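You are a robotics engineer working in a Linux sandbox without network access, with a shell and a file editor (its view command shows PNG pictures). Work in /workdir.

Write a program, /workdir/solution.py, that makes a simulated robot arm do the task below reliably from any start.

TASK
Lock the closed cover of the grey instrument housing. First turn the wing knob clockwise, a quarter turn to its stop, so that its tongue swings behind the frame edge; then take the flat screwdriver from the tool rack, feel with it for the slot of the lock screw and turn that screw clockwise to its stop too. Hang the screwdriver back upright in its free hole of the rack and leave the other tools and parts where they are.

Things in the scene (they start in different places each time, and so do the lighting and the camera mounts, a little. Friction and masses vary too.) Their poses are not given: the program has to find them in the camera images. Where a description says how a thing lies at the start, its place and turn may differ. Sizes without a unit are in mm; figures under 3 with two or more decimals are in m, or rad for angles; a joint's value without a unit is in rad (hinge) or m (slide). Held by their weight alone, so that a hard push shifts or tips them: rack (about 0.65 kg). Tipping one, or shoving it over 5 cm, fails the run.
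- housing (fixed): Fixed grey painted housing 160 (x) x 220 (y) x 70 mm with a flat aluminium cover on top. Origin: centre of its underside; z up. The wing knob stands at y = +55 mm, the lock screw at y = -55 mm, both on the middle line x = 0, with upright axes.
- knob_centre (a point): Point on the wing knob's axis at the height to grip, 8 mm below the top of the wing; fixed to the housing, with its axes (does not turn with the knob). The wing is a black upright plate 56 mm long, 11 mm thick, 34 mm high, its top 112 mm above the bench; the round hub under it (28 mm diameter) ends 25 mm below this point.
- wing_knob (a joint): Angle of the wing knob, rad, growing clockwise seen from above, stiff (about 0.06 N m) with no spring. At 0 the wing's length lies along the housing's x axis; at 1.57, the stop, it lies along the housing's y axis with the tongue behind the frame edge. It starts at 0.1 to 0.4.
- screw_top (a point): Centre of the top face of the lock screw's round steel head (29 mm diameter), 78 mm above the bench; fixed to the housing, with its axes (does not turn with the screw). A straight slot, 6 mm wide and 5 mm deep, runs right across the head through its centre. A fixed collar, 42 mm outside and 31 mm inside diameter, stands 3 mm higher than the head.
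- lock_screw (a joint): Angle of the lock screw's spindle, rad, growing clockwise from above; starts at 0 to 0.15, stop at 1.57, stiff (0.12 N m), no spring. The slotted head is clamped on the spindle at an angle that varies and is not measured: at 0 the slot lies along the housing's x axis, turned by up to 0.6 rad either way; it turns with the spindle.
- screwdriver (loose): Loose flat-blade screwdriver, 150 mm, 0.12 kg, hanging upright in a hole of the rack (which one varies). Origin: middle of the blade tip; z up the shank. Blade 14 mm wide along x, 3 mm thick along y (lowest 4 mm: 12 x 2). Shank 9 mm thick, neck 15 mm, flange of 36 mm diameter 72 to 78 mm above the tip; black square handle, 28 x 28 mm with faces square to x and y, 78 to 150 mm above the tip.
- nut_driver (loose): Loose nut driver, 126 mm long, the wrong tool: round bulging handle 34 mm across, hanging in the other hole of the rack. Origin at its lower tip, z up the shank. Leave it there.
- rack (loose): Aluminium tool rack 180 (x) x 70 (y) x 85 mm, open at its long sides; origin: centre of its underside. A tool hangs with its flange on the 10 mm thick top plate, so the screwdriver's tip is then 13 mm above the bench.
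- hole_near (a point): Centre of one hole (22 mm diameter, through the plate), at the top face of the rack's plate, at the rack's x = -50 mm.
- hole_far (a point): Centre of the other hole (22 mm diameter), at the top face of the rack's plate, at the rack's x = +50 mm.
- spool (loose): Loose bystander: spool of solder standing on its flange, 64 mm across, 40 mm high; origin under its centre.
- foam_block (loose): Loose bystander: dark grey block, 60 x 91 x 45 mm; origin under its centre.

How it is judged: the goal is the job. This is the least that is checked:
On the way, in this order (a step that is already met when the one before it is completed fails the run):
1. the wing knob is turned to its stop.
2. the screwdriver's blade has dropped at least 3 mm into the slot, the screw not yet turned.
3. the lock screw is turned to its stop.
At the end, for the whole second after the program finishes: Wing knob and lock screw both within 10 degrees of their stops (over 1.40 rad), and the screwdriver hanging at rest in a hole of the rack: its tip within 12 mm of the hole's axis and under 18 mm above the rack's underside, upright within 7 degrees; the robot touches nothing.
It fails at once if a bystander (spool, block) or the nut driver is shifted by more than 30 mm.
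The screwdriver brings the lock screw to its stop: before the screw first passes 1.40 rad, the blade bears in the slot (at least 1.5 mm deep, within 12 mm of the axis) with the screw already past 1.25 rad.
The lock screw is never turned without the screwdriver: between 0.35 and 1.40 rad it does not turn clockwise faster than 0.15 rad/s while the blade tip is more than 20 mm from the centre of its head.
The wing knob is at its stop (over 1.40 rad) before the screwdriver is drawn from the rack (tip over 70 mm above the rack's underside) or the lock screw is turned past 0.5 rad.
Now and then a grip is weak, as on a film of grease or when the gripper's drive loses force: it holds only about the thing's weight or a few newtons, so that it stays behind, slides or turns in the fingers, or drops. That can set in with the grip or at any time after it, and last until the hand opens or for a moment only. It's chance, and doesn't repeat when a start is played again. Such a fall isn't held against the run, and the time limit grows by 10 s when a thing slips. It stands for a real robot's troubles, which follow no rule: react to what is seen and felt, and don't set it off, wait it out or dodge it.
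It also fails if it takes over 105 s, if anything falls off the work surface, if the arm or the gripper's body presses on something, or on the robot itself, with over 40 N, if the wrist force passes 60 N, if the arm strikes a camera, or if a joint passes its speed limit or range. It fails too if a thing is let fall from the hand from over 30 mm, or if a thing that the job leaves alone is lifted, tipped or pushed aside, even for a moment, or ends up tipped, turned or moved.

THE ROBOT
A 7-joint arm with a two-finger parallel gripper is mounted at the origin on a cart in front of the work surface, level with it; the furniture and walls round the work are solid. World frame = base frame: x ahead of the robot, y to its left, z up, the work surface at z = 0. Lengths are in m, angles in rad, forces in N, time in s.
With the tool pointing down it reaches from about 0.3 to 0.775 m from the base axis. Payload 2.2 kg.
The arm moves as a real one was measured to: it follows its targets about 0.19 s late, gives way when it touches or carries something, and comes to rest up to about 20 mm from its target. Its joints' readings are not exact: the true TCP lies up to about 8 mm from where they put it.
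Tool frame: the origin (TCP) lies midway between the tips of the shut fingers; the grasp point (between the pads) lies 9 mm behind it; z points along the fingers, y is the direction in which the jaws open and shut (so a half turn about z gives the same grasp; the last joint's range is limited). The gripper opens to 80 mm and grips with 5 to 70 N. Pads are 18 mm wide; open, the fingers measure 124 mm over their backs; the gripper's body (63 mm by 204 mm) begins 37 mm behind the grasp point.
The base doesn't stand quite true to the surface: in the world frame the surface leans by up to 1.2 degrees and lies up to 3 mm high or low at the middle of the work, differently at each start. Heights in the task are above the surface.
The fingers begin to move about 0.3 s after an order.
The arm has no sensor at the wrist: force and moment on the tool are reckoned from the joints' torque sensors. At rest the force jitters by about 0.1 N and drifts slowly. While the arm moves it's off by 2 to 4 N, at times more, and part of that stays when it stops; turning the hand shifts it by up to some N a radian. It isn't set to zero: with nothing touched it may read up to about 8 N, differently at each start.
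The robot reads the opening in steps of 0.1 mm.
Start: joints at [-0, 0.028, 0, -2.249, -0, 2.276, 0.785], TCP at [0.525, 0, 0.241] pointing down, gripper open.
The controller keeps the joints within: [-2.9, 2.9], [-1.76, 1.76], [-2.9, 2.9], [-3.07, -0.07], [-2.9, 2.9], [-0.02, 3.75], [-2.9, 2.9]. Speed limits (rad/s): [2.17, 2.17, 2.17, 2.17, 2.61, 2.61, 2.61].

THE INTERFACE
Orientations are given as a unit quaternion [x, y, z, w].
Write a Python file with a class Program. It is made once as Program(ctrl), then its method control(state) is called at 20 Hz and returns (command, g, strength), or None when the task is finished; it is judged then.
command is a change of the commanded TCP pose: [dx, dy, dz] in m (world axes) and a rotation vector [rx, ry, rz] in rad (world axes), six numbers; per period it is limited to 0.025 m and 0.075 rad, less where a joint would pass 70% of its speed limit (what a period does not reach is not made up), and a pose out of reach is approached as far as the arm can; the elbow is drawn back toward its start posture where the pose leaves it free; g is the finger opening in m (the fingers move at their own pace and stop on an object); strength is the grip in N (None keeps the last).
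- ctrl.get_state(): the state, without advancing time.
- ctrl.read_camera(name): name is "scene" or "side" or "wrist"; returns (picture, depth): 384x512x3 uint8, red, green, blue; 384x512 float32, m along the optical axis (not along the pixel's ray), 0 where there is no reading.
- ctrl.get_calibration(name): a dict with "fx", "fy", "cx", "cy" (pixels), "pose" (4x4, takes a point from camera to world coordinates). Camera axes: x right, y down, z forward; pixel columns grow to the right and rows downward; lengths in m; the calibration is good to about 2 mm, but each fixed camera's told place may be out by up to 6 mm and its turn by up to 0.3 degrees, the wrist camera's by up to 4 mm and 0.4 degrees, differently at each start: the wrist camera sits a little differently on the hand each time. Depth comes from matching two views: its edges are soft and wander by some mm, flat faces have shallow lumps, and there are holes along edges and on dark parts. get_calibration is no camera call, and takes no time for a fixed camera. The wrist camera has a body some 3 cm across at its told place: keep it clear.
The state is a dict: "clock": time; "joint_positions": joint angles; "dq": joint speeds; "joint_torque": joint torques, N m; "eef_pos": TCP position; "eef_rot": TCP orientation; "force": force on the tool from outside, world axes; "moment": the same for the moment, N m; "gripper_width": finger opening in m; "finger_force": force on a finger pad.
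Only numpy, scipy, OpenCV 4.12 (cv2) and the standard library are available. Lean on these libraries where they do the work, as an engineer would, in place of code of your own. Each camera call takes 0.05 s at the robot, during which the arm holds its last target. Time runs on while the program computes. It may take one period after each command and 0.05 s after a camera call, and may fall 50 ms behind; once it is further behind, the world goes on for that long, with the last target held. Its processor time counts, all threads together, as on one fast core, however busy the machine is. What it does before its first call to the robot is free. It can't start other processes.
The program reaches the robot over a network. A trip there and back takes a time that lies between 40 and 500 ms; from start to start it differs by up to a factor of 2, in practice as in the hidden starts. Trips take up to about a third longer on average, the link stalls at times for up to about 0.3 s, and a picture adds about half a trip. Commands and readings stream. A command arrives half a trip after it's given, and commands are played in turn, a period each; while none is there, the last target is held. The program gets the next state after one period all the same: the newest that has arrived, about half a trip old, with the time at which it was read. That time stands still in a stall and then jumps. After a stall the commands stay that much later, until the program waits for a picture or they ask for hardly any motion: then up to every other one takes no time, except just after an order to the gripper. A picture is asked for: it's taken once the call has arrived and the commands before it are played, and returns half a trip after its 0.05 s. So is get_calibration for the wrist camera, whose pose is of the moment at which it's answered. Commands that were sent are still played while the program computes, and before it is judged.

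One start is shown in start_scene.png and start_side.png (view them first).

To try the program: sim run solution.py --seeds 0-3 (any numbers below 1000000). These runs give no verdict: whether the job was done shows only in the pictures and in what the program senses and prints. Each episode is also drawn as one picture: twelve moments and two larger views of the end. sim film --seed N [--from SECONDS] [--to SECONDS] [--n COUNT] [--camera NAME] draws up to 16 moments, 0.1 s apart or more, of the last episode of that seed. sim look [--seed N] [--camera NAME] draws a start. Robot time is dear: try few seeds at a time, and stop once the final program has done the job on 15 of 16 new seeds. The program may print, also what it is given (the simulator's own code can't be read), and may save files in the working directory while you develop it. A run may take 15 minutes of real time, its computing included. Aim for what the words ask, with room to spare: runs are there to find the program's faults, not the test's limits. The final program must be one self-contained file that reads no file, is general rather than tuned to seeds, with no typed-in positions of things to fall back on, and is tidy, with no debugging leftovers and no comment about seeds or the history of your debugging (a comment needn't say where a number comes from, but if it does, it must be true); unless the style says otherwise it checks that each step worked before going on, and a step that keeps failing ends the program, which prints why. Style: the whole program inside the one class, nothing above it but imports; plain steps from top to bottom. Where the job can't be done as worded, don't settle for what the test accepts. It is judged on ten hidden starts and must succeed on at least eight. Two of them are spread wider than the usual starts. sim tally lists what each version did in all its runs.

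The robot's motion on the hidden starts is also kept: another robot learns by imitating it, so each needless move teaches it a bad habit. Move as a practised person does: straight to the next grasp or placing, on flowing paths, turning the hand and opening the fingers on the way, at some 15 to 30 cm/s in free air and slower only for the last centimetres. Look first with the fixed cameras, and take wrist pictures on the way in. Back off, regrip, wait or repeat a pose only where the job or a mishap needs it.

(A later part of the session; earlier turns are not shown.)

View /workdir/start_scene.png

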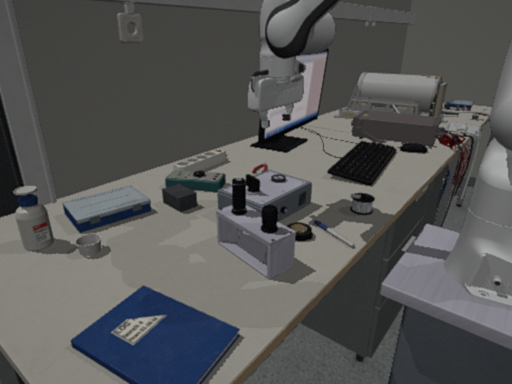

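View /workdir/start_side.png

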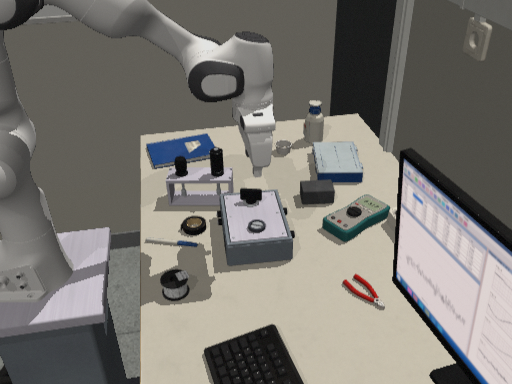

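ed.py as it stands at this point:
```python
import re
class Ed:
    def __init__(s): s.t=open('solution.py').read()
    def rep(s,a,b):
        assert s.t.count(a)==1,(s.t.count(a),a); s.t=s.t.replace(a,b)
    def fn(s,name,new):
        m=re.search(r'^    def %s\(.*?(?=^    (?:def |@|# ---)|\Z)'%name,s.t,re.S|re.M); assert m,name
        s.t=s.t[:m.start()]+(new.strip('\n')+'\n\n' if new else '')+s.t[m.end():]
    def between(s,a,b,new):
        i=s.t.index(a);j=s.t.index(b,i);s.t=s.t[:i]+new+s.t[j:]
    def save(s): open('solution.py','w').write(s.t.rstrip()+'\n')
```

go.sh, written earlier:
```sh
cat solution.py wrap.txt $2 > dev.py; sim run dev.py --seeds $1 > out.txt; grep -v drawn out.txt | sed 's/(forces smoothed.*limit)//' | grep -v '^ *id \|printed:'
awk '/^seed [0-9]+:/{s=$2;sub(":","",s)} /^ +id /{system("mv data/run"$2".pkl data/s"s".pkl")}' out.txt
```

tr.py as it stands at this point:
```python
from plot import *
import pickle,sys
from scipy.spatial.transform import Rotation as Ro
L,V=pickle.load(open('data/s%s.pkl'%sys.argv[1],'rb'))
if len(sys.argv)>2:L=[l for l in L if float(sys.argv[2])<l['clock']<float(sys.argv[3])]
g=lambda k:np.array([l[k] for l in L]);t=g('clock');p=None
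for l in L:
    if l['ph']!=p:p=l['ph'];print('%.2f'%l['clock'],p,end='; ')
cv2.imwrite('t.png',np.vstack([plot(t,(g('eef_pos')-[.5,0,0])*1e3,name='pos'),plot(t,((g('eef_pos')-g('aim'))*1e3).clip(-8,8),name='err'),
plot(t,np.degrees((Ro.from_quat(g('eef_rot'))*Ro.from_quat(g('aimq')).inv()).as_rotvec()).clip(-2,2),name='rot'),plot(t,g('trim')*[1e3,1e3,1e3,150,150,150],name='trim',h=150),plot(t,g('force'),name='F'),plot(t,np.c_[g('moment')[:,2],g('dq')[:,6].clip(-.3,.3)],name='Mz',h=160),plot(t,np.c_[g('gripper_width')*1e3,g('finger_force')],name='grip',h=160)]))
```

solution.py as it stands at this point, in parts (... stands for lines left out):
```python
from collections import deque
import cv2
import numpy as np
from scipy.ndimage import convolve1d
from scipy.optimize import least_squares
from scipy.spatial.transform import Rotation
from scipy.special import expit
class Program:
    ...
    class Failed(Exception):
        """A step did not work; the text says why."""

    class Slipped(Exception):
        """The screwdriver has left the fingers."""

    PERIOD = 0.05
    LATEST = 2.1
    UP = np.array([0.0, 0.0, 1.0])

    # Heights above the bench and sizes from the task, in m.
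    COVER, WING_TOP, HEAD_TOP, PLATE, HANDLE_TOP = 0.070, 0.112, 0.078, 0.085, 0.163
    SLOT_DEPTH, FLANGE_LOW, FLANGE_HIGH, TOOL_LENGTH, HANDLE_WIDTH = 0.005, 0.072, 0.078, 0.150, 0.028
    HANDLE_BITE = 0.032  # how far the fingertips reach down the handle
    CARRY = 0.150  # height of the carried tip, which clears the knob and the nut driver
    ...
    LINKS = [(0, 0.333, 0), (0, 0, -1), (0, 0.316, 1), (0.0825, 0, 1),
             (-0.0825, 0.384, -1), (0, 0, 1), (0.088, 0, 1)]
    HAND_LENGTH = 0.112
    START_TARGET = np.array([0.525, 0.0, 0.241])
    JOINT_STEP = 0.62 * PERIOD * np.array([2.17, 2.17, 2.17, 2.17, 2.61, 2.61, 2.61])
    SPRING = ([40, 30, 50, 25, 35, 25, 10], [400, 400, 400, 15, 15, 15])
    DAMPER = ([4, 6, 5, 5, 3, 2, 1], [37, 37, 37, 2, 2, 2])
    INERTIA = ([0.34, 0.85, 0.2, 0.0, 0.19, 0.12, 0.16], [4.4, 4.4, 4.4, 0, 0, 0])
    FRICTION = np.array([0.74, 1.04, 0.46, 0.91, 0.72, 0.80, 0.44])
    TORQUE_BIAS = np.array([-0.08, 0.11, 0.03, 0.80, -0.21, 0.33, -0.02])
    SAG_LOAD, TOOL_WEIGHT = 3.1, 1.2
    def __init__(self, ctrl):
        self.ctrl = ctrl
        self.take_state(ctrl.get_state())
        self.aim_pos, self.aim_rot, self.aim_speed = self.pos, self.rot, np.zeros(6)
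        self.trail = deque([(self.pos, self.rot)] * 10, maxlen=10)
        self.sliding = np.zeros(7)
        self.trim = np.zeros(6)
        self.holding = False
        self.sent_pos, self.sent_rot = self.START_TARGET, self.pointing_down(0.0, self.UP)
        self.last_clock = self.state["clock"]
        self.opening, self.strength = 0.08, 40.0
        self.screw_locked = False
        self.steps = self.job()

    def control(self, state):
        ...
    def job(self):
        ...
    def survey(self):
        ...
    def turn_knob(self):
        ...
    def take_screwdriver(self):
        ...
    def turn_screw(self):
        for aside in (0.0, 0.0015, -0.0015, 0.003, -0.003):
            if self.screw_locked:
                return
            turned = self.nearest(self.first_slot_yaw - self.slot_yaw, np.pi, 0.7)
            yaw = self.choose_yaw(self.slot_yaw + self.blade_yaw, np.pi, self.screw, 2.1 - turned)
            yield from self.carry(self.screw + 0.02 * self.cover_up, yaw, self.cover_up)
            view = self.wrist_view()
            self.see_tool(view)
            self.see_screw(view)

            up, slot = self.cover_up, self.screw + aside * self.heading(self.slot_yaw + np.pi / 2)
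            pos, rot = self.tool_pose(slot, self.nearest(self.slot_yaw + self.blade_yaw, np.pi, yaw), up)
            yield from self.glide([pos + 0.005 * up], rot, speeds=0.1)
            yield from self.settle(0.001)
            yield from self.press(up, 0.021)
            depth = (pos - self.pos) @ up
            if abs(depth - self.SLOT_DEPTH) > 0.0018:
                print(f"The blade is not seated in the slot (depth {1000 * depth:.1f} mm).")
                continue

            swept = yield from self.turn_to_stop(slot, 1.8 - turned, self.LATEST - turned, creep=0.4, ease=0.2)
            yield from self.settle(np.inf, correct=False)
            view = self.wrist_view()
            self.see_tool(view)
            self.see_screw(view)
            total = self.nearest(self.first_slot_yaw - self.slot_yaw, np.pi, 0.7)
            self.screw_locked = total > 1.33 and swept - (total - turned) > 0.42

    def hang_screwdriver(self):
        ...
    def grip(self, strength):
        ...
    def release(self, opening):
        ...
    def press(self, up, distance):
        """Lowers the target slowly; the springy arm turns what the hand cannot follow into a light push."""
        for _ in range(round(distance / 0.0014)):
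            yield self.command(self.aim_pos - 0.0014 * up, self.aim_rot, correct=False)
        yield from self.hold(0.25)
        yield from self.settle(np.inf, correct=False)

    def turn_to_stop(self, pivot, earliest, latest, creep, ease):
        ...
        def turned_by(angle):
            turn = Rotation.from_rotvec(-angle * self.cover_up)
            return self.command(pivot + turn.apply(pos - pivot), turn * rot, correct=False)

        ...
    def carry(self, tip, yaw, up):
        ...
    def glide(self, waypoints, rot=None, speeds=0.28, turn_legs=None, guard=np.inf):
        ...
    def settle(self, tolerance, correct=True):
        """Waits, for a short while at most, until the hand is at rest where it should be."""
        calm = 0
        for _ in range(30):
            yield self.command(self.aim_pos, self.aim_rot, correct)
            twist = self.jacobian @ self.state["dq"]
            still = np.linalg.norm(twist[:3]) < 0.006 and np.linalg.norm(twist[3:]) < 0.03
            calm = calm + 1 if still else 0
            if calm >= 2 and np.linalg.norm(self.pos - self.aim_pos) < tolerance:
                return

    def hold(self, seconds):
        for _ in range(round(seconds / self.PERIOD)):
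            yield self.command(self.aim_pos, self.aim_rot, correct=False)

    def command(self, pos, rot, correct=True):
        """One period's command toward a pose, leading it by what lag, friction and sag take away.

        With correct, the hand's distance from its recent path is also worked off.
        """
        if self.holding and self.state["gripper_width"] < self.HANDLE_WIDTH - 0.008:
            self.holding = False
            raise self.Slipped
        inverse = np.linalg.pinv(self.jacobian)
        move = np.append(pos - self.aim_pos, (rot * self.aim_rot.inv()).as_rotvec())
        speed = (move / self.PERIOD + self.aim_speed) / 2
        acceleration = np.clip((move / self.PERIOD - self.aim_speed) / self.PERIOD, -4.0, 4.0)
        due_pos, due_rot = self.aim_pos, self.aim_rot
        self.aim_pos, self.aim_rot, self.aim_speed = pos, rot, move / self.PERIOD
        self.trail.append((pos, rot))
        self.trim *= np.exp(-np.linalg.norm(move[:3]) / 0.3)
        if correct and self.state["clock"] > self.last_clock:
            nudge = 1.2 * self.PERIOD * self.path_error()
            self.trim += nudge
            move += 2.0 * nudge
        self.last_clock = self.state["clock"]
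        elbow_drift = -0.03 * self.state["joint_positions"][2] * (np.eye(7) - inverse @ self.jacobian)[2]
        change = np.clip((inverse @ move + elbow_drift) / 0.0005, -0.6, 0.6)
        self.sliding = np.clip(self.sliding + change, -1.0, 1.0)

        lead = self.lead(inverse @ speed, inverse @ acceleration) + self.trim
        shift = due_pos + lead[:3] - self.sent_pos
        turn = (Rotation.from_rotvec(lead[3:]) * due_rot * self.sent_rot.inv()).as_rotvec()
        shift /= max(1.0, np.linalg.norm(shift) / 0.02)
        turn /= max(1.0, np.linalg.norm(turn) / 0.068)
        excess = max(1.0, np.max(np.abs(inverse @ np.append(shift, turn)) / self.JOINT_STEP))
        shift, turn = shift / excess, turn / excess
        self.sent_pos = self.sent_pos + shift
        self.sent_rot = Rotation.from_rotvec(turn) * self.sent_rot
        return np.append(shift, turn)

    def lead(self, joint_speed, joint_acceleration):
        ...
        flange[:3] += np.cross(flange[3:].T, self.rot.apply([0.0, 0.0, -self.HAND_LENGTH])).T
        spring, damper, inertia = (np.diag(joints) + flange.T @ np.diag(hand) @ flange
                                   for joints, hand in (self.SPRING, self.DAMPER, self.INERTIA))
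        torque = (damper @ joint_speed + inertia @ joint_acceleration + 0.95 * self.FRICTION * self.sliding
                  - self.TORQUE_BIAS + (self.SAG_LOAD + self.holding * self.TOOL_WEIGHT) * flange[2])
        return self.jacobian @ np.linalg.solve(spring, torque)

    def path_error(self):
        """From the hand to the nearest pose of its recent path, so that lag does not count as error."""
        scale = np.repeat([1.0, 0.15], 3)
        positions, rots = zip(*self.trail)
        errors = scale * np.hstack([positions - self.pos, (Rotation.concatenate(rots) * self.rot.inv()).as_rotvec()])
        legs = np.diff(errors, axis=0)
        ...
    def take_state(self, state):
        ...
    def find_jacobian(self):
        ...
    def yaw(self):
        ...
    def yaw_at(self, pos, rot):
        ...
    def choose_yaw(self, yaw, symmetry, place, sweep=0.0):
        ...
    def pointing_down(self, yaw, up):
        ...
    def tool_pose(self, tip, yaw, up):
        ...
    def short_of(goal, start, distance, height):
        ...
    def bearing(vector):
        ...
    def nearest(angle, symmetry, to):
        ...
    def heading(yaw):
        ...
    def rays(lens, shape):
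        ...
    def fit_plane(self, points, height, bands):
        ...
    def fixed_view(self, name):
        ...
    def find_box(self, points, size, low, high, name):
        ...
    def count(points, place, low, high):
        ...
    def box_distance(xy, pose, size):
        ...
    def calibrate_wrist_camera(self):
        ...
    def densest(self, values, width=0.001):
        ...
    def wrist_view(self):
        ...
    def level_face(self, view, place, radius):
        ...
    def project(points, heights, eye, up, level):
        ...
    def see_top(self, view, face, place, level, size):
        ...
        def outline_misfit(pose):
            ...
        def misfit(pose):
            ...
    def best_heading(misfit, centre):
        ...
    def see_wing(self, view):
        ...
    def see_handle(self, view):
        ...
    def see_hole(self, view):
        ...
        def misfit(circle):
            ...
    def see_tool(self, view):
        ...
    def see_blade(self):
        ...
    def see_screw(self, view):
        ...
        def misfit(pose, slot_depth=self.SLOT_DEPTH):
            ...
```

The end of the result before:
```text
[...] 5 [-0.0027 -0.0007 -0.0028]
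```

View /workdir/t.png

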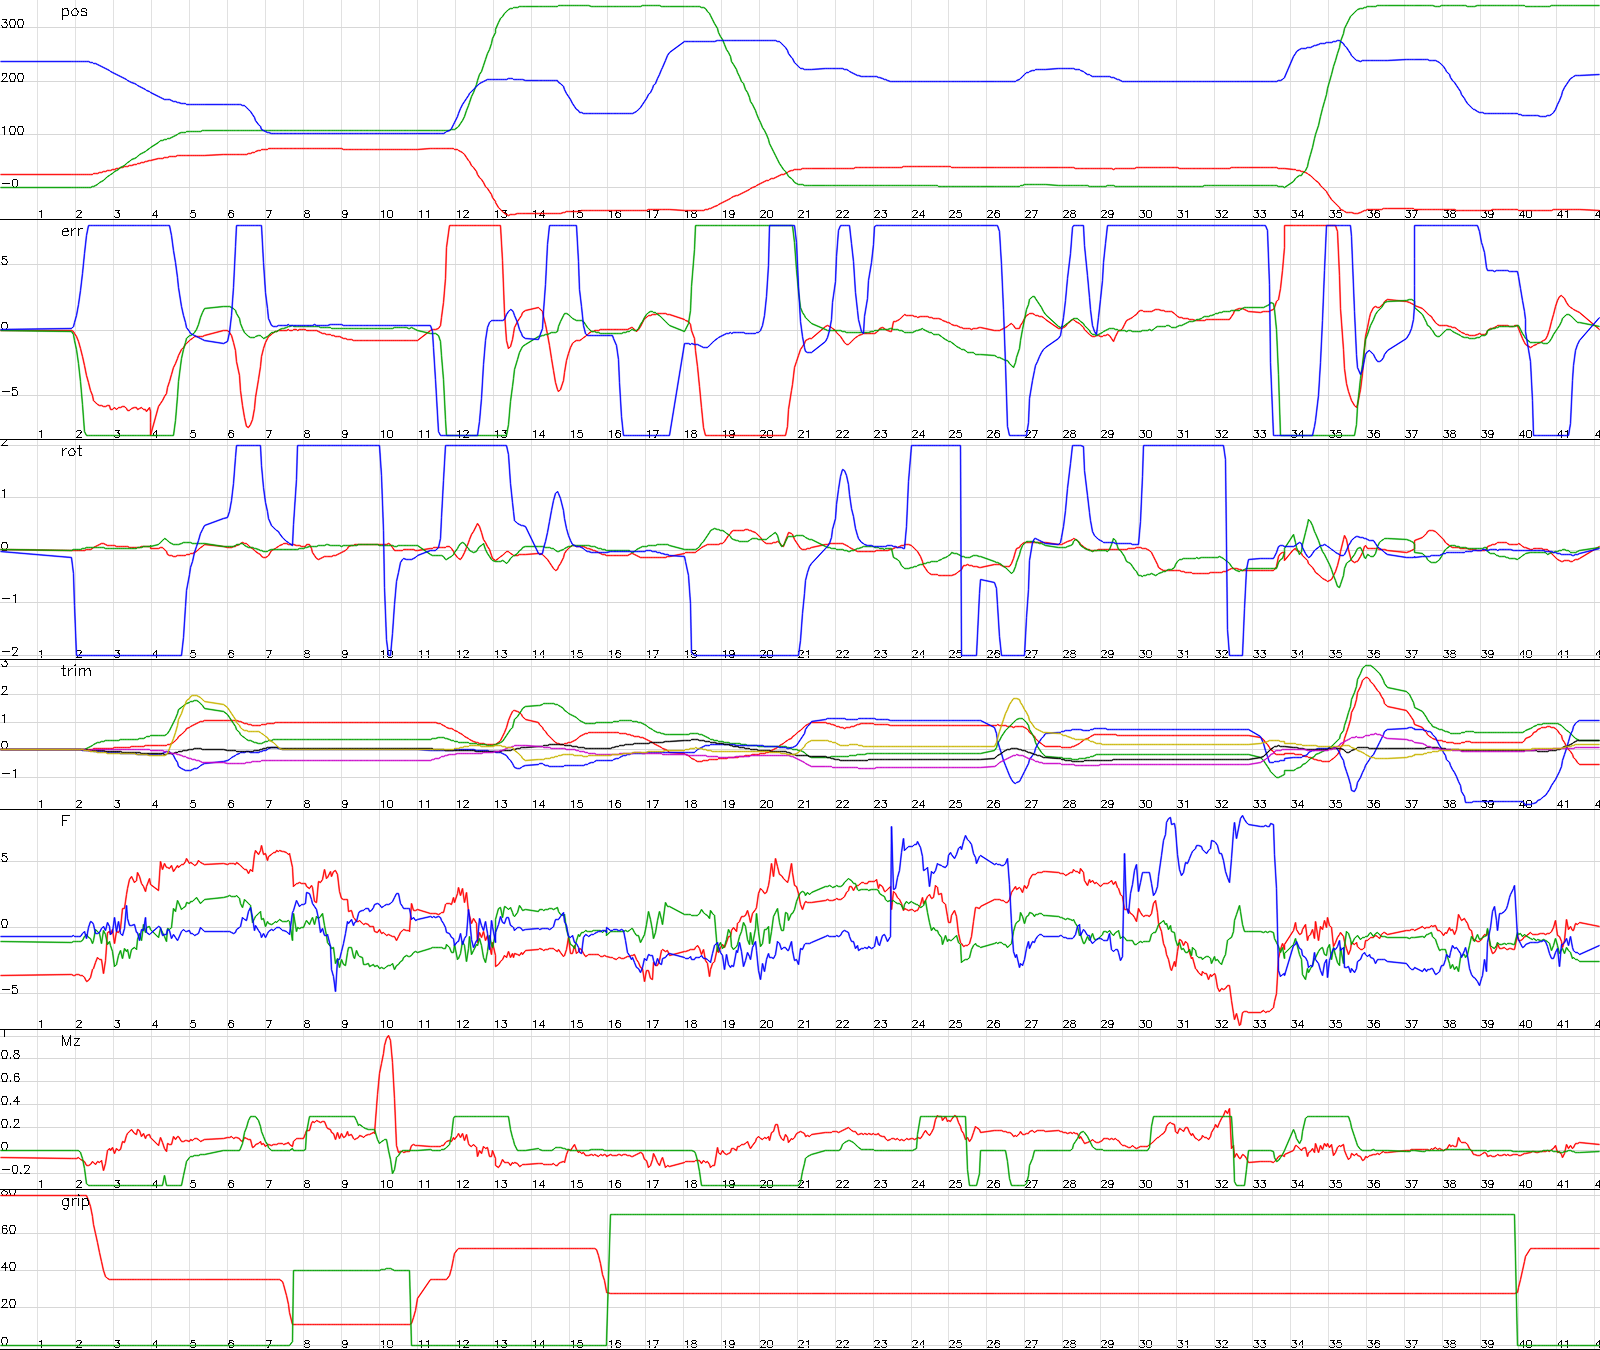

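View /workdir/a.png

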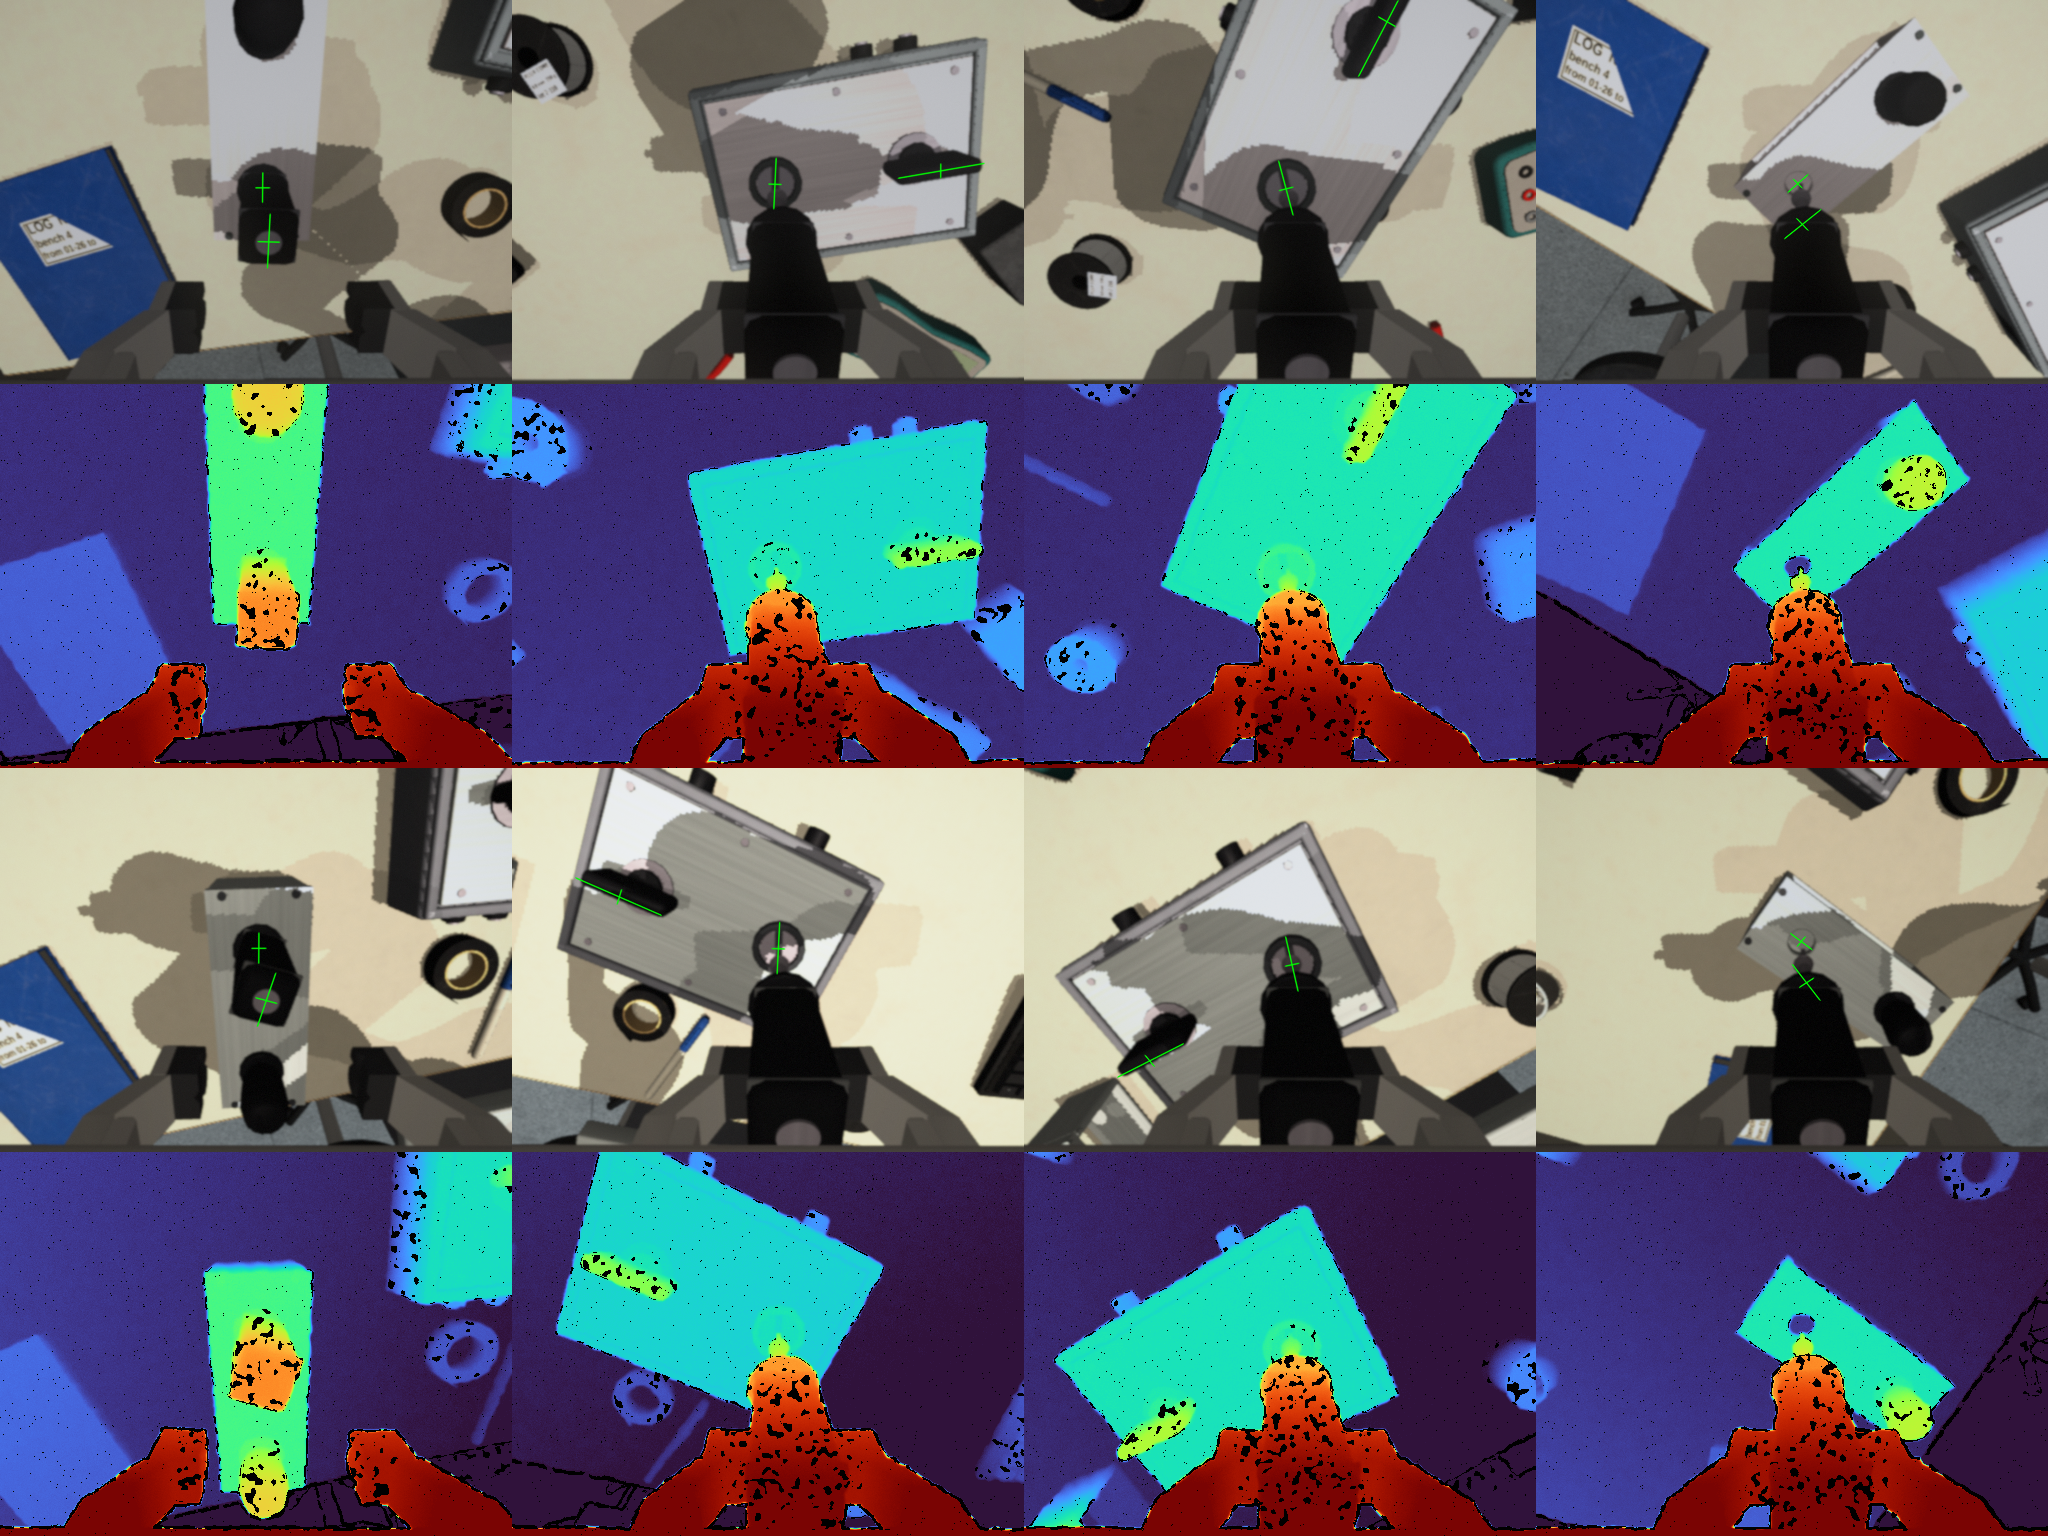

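```bash
cd /workdir; cat > e3.py <<'E'
from ed import Ed
e=Ed()
e.rep("    LATEST = 2.1\n","")
e.rep("    CARRY =","    SCREW_SWEEP = 2.2  # a quarter turn, the blade's play in the slot, and some to bear on the stop\n    CARRY =")
e.rep("1.8 - turned, self.LATEST","1.85 - turned, self.SCREW_SWEEP")
e.rep("2.1 - turned)","self.SCREW_SWEEP - turned)")
e.rep("> 0.42","> 0.5")
e.rep("        self.trail = deque([(self.pos, self.rot)] * 10, maxlen=10)\n","")
e.rep("        self.trail.append((pos, rot))\n","")
e.rep('''        if correct and self.state["clock"] > self.last_clock:
            nudge = 1.2 * self.PERIOD * self.path_error()
''','''        if correct and self.state["clock"] > self.last_clock and self.slower_than(0.008):
            error = np.append(pos - self.pos, (rot * self.rot.inv()).as_rotvec())
            limit = np.repeat([0.004, 0.02], 3)
            nudge = 1.5 * self.PERIOD * np.clip(error, -limit, limit)
''')
e.rep("With correct, the hand's distance from its recent path is also worked off.","With correct, the error that remains as the hand comes to rest is also worked off.")
e.rep("def command(self, pos, rot, correct=True)","def command(self, pos, rot, correct=False)")
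e.t=e.t.replace("self.aim_rot, correct=False)","self.aim_rot)").replace("turn * rot, correct=False)","turn * rot)")
e.rep("/ 0.3)","/ 0.15)")
e.fn('path_error','''
    def slower_than(self, speed):
        twist = self.jacobian @ self.state["dq"]
        return max(np.linalg.norm(twist[:3]), 0.2 * np.linalg.norm(twist[3:])) < speed
''')
e.between('            twist = self.jacobian @ self.state["dq"]\n            still','            if calm >= 2','            calm = calm + 1 if self.slower_than(0.006) else 0\n')
e.rep("if abs(depth - self.SLOT_DEPTH) > 0.0018:","if not 0.0038 < depth < 0.008:")
e.save()
E
python3 e3.py; cat > sm.py <<'E'
import pickle,sys,numpy as np
for s in range(int(sys.argv[1]),int(sys.argv[2])+1):
    try:L,V=pickle.load(open('data/s%s.pkl'%s,'rb'))
    except Exception as e: print(s,e);continue
    o=[];p=None
    for l in L:
        k=(l['ph'].split('/')[0][:9],round(l['gripper_width']*1e3),round(l['finger_force']/5)*5)
        if l['finger_force']>0 and k!=p:o.append('%.1f:%s %d/%dN'%(l['clock'],*k))
        p=k
    print(s,' | '.join(o))
E
bash go.sh 6-17 | grep -v 'wing d\|screw d.*turned 0.0'; python3 sm.py 6 17
```

```text
seed 6: ran (35.23 s, 1.02 s of it while the program computed)
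  peaks : {'wrist_N': 10.68, 'joint_speed': 0.6}
    7.8 turn 81.7 81.5 seat 0
    11.6 handle d [1.7 1.7 8.4] 24.6
    15.7 tool [ -0.1  -0.3 118.1] -0.2
    19.3 tool [  0.2  -0.2 117.9] -0.2
    19.3 screw d [ 1.  -1.9  0.5] turned -2.4
    25.5 turn 116.6 125.2 seat [-1.2  0.3  5.5]
    26.4 tool [ -0.4  -0.3 118.3] -0.4
    26.4 screw d [-0.9  0.6 -0.1] turned 81.9
    29.3 tool [  0.1  -0.1 118.2] -0.2
    29.3 hole d [ 1.6 -0.8  0.2]
    33.8 handle d [ 0.5  0.2 -0.2] -16.7
    Done: the knob and the screw are at their stops, the screwdriver hangs in the rack.
seed 7: ran (39.1 s, 1.02 s of it while the program computed)
  peaks : {'wrist_N': 8.16, 'joint_speed': 0.62}
    8.0 turn 71.3 71.7 seat 0
    12.3 handle d [8.4 0.1 7.1] -17.1
    The screwdriver slipped out of the fingers.
    16.8 handle d [ 1.6 -0.9 -0.1] -16.1
    20.6 tool [  0.5  -1.  118.4] 0.1
    23.7 tool [  0.7  -0.8 118.7] 0.1
    23.7 screw d [ 1.1 -2.   0.1] turned -2.8
    29.2 turn 117.1 123.2 seat [-1.   0.9  6. ]
    30.0 tool [  0.5  -0.8 118.3] 0.1
    30.0 screw d [-1.1  0.3  0.1] turned 83.7
    33.1 tool [  0.6  -0.9 118.7] 0.1
    33.1 hole d [-0.8  1.7  0.8]
    37.7 handle d [ 1.9 -0.6 -0.8] 11.3
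    Done: the knob and the screw are at their stops, the screwdriver hangs in the rack.
seed 8: ran (33.64 s, 0.63 s of it while the program computed)
  peaks : {'wrist_N': 10.14, 'joint_speed': 0.54}
    7.4 turn 74.5 74.3 seat 0
    10.6 handle d [5.8 0.8 5.2] -16.5
    14.7 tool [  0.4  -0.8 118.3] -0.0
    18.9 tool [  0.7  -0.4 121.1] 0.0
    18.9 screw d [ 2.1 -0.8 -0.1] turned -1.3
    24.4 turn 126.2 121.1 seat [-1.4  0.4  6.2]
    24.9 tool [ -0.5  -0.3 120.7] -0.4
    24.9 screw d [-0.7 -0.3 -0.2] turned 84.6
    27.8 tool [  0.4  -0.4 121.1] -0.0
    27.8 hole d [1.2 2.7 0.4]
    32.2 handle d [ 1.3 -0.7 -0.5] -22.7
    Done: the knob and the screw are at their stops, the screwdriver hangs in the rack.
seed 9: ran (34.74 s, 0.97 s of it while the program computed)
  peaks : {'wrist_N': 10.56, 'joint_speed': 0.57}
    7.6 turn 72.4 72.6 seat 0
    11.2 handle d [10.1 -2.3  3.8] -30.6
    15.2 tool [ -0.5  -0.7 118.5] -0.0
    19.2 tool [ -0.3  -0.4 118.7] 0.0
    19.2 screw d [ 0.2 -1.4 -0.2] turned -2.7
    25.2 turn 126.2 124.5 seat [-1.8  0.2  6. ]
    26.0 tool [ -1.4  -1.1 118.8] -0.4
    26.0 screw d [ 0.4  0.8 -0.2] turned 90.2
    28.9 tool [ -0.5  -0.8 118.6] 0.0
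    28.9 hole d [1.7 0.9 0.3]
    33.3 handle d [1.5 0.4 0. ] -41.7
    Done: the knob and the screw are at their stops, the screwdriver hangs in the rack.
seed 10: ran (35.75 s, 1.0 s of it while the program computed)
  peaks : {'wrist_N': 7.97, 'joint_speed': 0.65}
    8.0 turn 71.9 74.3 seat 0
    12.5 handle d [12.7  0.6 10. ] -8.8
    16.3 tool [ -0.   -0.7 118.5] -0.1
    19.4 tool [  0.4  -1.1 118.7] 0.0
    19.4 screw d [-0.6 -2.4  0.8] turned 0.1
    25.6 turn 126.2 122.7 seat [-1.9  1.1  6.2]
    26.2 tool [ -0.8  -0.9 118.4] -0.5
    26.2 screw d [ 0.9  1.4 -0.1] turned 89.3
    29.7 tool [  0.   -0.9 118.5] -0.1
    29.7 hole d [2.2 0.1 0.9]
    34.3 handle d [ 0.7 -0.3 -1. ] 7.9
    Done: the knob and the screw are at their stops, the screwdriver hangs in the rack.
seed 11: ran (34.96 s, 0.97 s of it while the program computed)
  peaks : {'wrist_N': 10.68, 'joint_speed': 0.62}
    8.3 turn 76.0 78.1 seat 0
    12.6 handle d [12.2 -1.6  1.3] 2.8
    16.4 tool [  0.1  -0.5 118.7] -0.2
    19.9 tool [  0.4  -0.9 118.3] -0.1
    19.9 screw d [ 1.4 -0.8 -0.2] turned -2.7
    25.4 turn 117.3 122.4 seat [-0.6  0.8  5.8]
    26.1 tool [  0.2  -1.1 118.5] -0.1
    26.1 screw d [-0.1 -0.8  0. ] turned 81.1
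    29.1 tool [  0.2  -1.  118.6] -0.1
    29.1 hole d [1.2 1.4 0.8]
    33.5 handle d [ 1.7 -0.6 -0.7] -34.7
    Done: the knob and the screw are at their stops, the screwdriver hangs in the rack.
seed 12: ran (38.63 s, 1.03 s of it while the program computed)
  peaks : {'wrist_N': 11.72, 'joint_speed': 0.55}
    7.5 turn 62.5 64.7 seat 0
    11.2 turn 7.4 7.5 seat 0
    15.0 handle d [13.6  0.3  3.5] 4.1
    18.7 tool [ -0.8  -0.  118.4] -0.1
    22.7 tool [ -1.   -0.2 118.1] -0.3
    22.7 screw d [ 0.8 -2.2  0.3] turned -2.2
    28.9 turn 126.2 121.9 seat [-2.8 -0.2  5.2]
    29.5 tool [ -1.4  -0.6 118.3] -0.4
    29.5 screw d [-1.2  0.9 -0.1] turned 86.9
    32.2 tool [ -0.9  -0.2 118.3] -0.2
    32.2 hole d [-1.4 -0.   0.5]
    37.2 handle d [ 1.1  1.1 -0.1] -3.7
    Done: the knob and the screw are at their stops, the screwdriver hangs in the rack.
seed 13: ran (39.08 s, 0.98 s of it while the program computed)
  peaks : {'wrist_N': 9.49, 'joint_speed': 0.62}
    7.4 turn 76.5 79.5 seat 0
    11.3 turn 7.4 7.6 seat 0
    15.3 handle d [9.8 3.4 9.1] 22.0
    19.3 tool [ -0.6  -0.6 119. ] 0.1
    23.3 tool [ -0.2  -0.7 118.8] 0.2
    23.3 screw d [ 1.1 -0.7  0.6] turned -2.4
    29.4 turn 115.6 123.9 seat [-2.1  0.4  6.5]
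    30.4 tool [ -1.   -1.  118.9] -0.1
    30.4 screw d [ 0.2 -0.1 -0.7] turned 84.3
    33.2 tool [ -0.4  -0.5 118.9] 0.2
    33.2 hole d [0.1 1.2 0.2]
    37.7 handle d [ 1.9  0.1 -0.7] -15.1
    Done: the knob and the screw are at their stops, the screwdriver hangs in the rack.
seed 14: ran (33.31 s, 1.01 s of it while the program computed)
  peaks : {'wrist_N': 7.62, 'joint_speed': 0.44}
    7.6 turn 73.7 74.5 seat 0
    11.4 handle d [ 8.  -3.3  2.8] -29.6
    15.4 tool [  0.2  -1.  118.7] 0.2
    18.0 tool [ -0.1  -1.1 118.6] 0.0
    18.0 screw d [ 1.1 -0.3  0. ] turned -4.1
    23.9 turn 114.9 117.6 seat [2.4 0.8 5.5]
    24.5 tool [  0.3  -0.8 118.6] 0.2
    24.5 screw d [-0.5  0.  -1.2] turned 82.3
    27.4 tool [  0.2  -0.9 118.6] 0.1
    27.4 hole d [ 1.7 -1.6 -0. ]
    31.9 handle d [-0.3 -0.2 -0. ] 15.3
    Done: the knob and the screw are at their stops, the screwdriver hangs in the rack.
seed 15: ran (33.93 s, 0.66 s of it while the program computed)
  peaks : {'wrist_N': 8.04, 'joint_speed': 0.65}
    8.1 turn 80.9 83.3 seat 0
    12.5 handle d [11.2  8.4  3.8] 23.9
    16.4 tool [  0.2  -0.  118.4] 0.0
    19.1 tool [  0.1  -0.1 118.3] -0.0
    19.1 screw d [ 0.8 -3.2  0.8] turned 0.3
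    24.6 turn 126.2 122.1 seat [-1.2  2.1  5.6]
    25.2 tool [ -0.6  -0.2 118.5] -0.3
    25.2 screw d [-0.1  1.9  0. ] turned 87.0
    28.1 tool [  0.1  -0.2 118.4] 0.0
    28.1 hole d [ 1.9 -0.7  0.2]
    32.5 handle d [ 1.1  0.2 -0.2] 9.3
    Done: the knob and the screw are at their stops, the screwdriver hangs in the rack.
seed 16: ran (39.92 s, 0.65 s of it while the program computed)
  peaks : {'wrist_N': 11.93, 'joint_speed': 0.56}
    7.6 turn 81.8 82.1 seat 0
    11.8 handle d [5.9 2.2 7.2] 15.0
    15.7 tool [  0.1  -0.4 118.4] -0.1
    19.2 tool [  0.6  -0.4 118.6] 0.1
    19.2 screw d [ 1.9 -1.2  0.3] turned 0.9
    23.3 turn 34.3 46.8 seat [-1.6 -0.1  6.2]
    24.3 tool [  0.3  -0.6 118.5] -0.1
    24.3 screw d [-0.3  0.  -0.3] turned 26.4
    25.6 tool [  0.4  -0.6 118.4] -0.0
    25.6 screw d [0.4 0.  0.3] turned 26.0
    30.7 turn 100.0 96.3 seat [-1.4 -1.2  6. ]
    31.2 tool [ -0.   -0.6 118.3] -0.2
    31.2 screw d [-0.7 -0.2 -0.2] turned 86.9
    33.8 tool [  0.2  -0.7 118.5] -0.0
    33.8 hole d [1.9 0.7 0.6]
    38.5 handle d [ 1.7  0.4 -0.4] -29.2
    Done: the knob and the screw are at their stops, the screwdriver hangs in the rack.
seed 17: ran (80.43 s, 0.7 s of it while the program computed)
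  peaks : {'wrist_N': 11.15, 'joint_speed': 0.63}
    7.8 turn 72.2 74.3 seat 0
    12.1 handle d [ 5.6  0.2 11.5] -15.8
    16.1 tool [ -0.1  -0.8 118.7] 0.1
    19.6 tool [ -0.2  -1.  118.6] -0.0
    19.6 screw d [ 1.4 -1.1 -0. ] turned -3.3
    25.1 turn 72.9 91.4 seat [-1.8  0.2  5.8]
    26.3 tool [ -0.5  -1.  118.5] -0.1
    26.3 screw d [-0.1 -0.  -0.2] turned 62.0
    27.7 tool [ -0.2  -1.  118.7] -0.0
    27.7 screw d [ 0.3 -0.   0.2] turned 64.8
    31.3 turn 25.8 42.3 seat [-0.  -0.2  6. ]
    32.4 tool [ -0.3  -0.8 118.6] -0.0
    32.4 screw d [-0.3 -0.2 -0.1] turned 79.3
    33.9 tool [ -0.2  -1.1 118.6] 0.0
    33.9 screw d [0.1 0.  0.2] turned 82.8
    37.2 turn 17.8 24.4 seat [0.4 1.8 4.3]
    38.0 tool [ -0.6  -1.1 118.6] -0.2
    38.0 screw d [-0.   0.1 -0.2] turned 80.7
    39.5 tool [ -0.4  -1.  118.6] -0.1
    39.5 screw d [-0.3 -0.8  0.2] turned 84.0
    42.9 turn 17.2 26.1 seat [-0.4 -1.3  5.9]
    43.8 tool [ -0.3  -1.  118.8] -0.0
    43.8 screw d [ 0.1  0.7 -0.2] turned 81.9
    45.3 tool [ -0.2  -0.7 118.7] -0.0
    45.3 screw d [ 0.  -0.6  0.2] turned 82.7
    The blade is not seated in the slot (depth 1.2 mm).
    51.4 tool [ -0.7  -1.3 118.5] -0.2
    51.4 hole d [1.8 1.9 0.5]
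    55.9 handle d [ 1.6 -0.6 -0.3] -35.7
    58.0 handle d [ 1.  -0.4 -0.3] -35.9
    62.1 tool [ -0.7  -0.9 119. ] -0.3
    62.1 BLADE across
    65.2 tool [ -0.9  -0.7 119. ] -0.3
    65.2 screw d [0.8 0.3 0.4] turned 83.7
    70.3 turn 30.3 34.8 seat [1.1 0.1 6.5]
    71.0 tool [ -1.4  -0.6 118.9] -0.6
    71.0 screw d [-1.   0.3 -0.7] turned 83.1
    74.4 tool [ -0.7  -0.9 118.9] -0.3
    74.4 hole d [-1.  -1.8  0.3]
    79.0 handle d [-1.4 -1.  -0.4] 32.8
    Done: the knob and the screw are at their stops, the screwdriver hangs in the rack.
12 run
6 4.9:turn_knob 11/40N | 8.2:turn_knob 11/0N | 13.7:take_scre 28/0N | 13.7:take_scre 28/70N | 15.7:turn_scre 28/70N | 26.4:hang_scre 28/70N | 32.0:hang_scre 28/5N
7 5.3:turn_knob 11/40N | 14.2:take_scre 28/0N | 14.3:take_scre 28/70N | 15.0:take_scre 28/50N | 15.1:take_scre 28/10N | 15.1:take_scre 28/5N | 18.7:take_scre 28/70N | 20.6:turn_scre 28/70N | 30.0:hang_scre 28/70N
8 4.7:turn_knob 11/5N | 4.8:turn_knob 11/40N | 12.7:take_scre 30/0N | 12.7:take_scre 28/70N | 14.7:turn_scre 28/10N | 14.7:turn_scre 28/5N | 14.8:turn_scre 28/70N | 24.9:hang_scre 28/70N | 30.5:hang_scre 28/30N
9 4.9:turn_knob 11/40N | 8.1:turn_knob 11/10N | 13.3:take_scre 28/70N | 15.2:turn_scre 28/70N | 26.0:hang_scre 28/70N | 31.6:hang_scre 28/5N
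10 5.1:turn_knob 11/40N | 14.4:take_scre 28/70N | 16.3:turn_scre 28/70N | 26.2:hang_scre 28/70N | 32.4:hang_scre 28/10N
11 5.3:turn_knob 13/5N | 5.3:turn_knob 11/40N | 8.9:turn_knob 11/0N | 14.5:take_scre 28/0N | 14.5:take_scre 28/70N | 16.4:turn_scre 28/70N | 26.1:hang_scre 28/70N
12 5.4:turn_knob 11/40N | 9.8:turn_knob 11/40N | 11.7:turn_knob 11/10N | 16.9:take_scre 28/70N | 18.7:turn_scre 28/70N | 29.5:hang_scre 28/70N | 35.1:hang_scre 28/5N
13 5.0:turn_knob 12/5N | 5.1:turn_knob 11/40N | 9.9:turn_knob 11/40N | 17.4:take_scre 28/70N | 19.3:turn_scre 28/70N | 30.4:hang_scre 28/70N | 36.0:hang_scre 28/5N
14 4.9:turn_knob 11/40N | 8.2:turn_knob 11/10N | 13.5:take_scre 28/70N | 15.4:turn_scre 28/70N | 24.5:hang_scre 28/70N | 30.1:hang_scre 28/30N
15 5.0:turn_knob 11/40N | 8.1:turn_knob 11/45N | 8.1:turn_knob 11/40N | 14.5:take_scre 28/70N | 16.4:turn_scre 28/70N | 25.2:hang_scre 28/70N | 30.8:hang_scre 28/30N
16 4.7:turn_knob 11/40N | 13.7:take_scre 28/70N | 15.7:turn_scre 28/70N | 31.2:hang_scre 28/70N
17 5.0:turn_knob 11/5N | 5.0:turn_knob 11/40N | 14.1:take_scre 28/70N | 16.1:turn_scre 28/70N | 47.8:hang_scre 28/70N | 60.1:take_scre 30/0N | 60.2:take_scre 28/70N | 62.1:turn_scre 28/70N | 71.0:hang_scre 28/70N
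```

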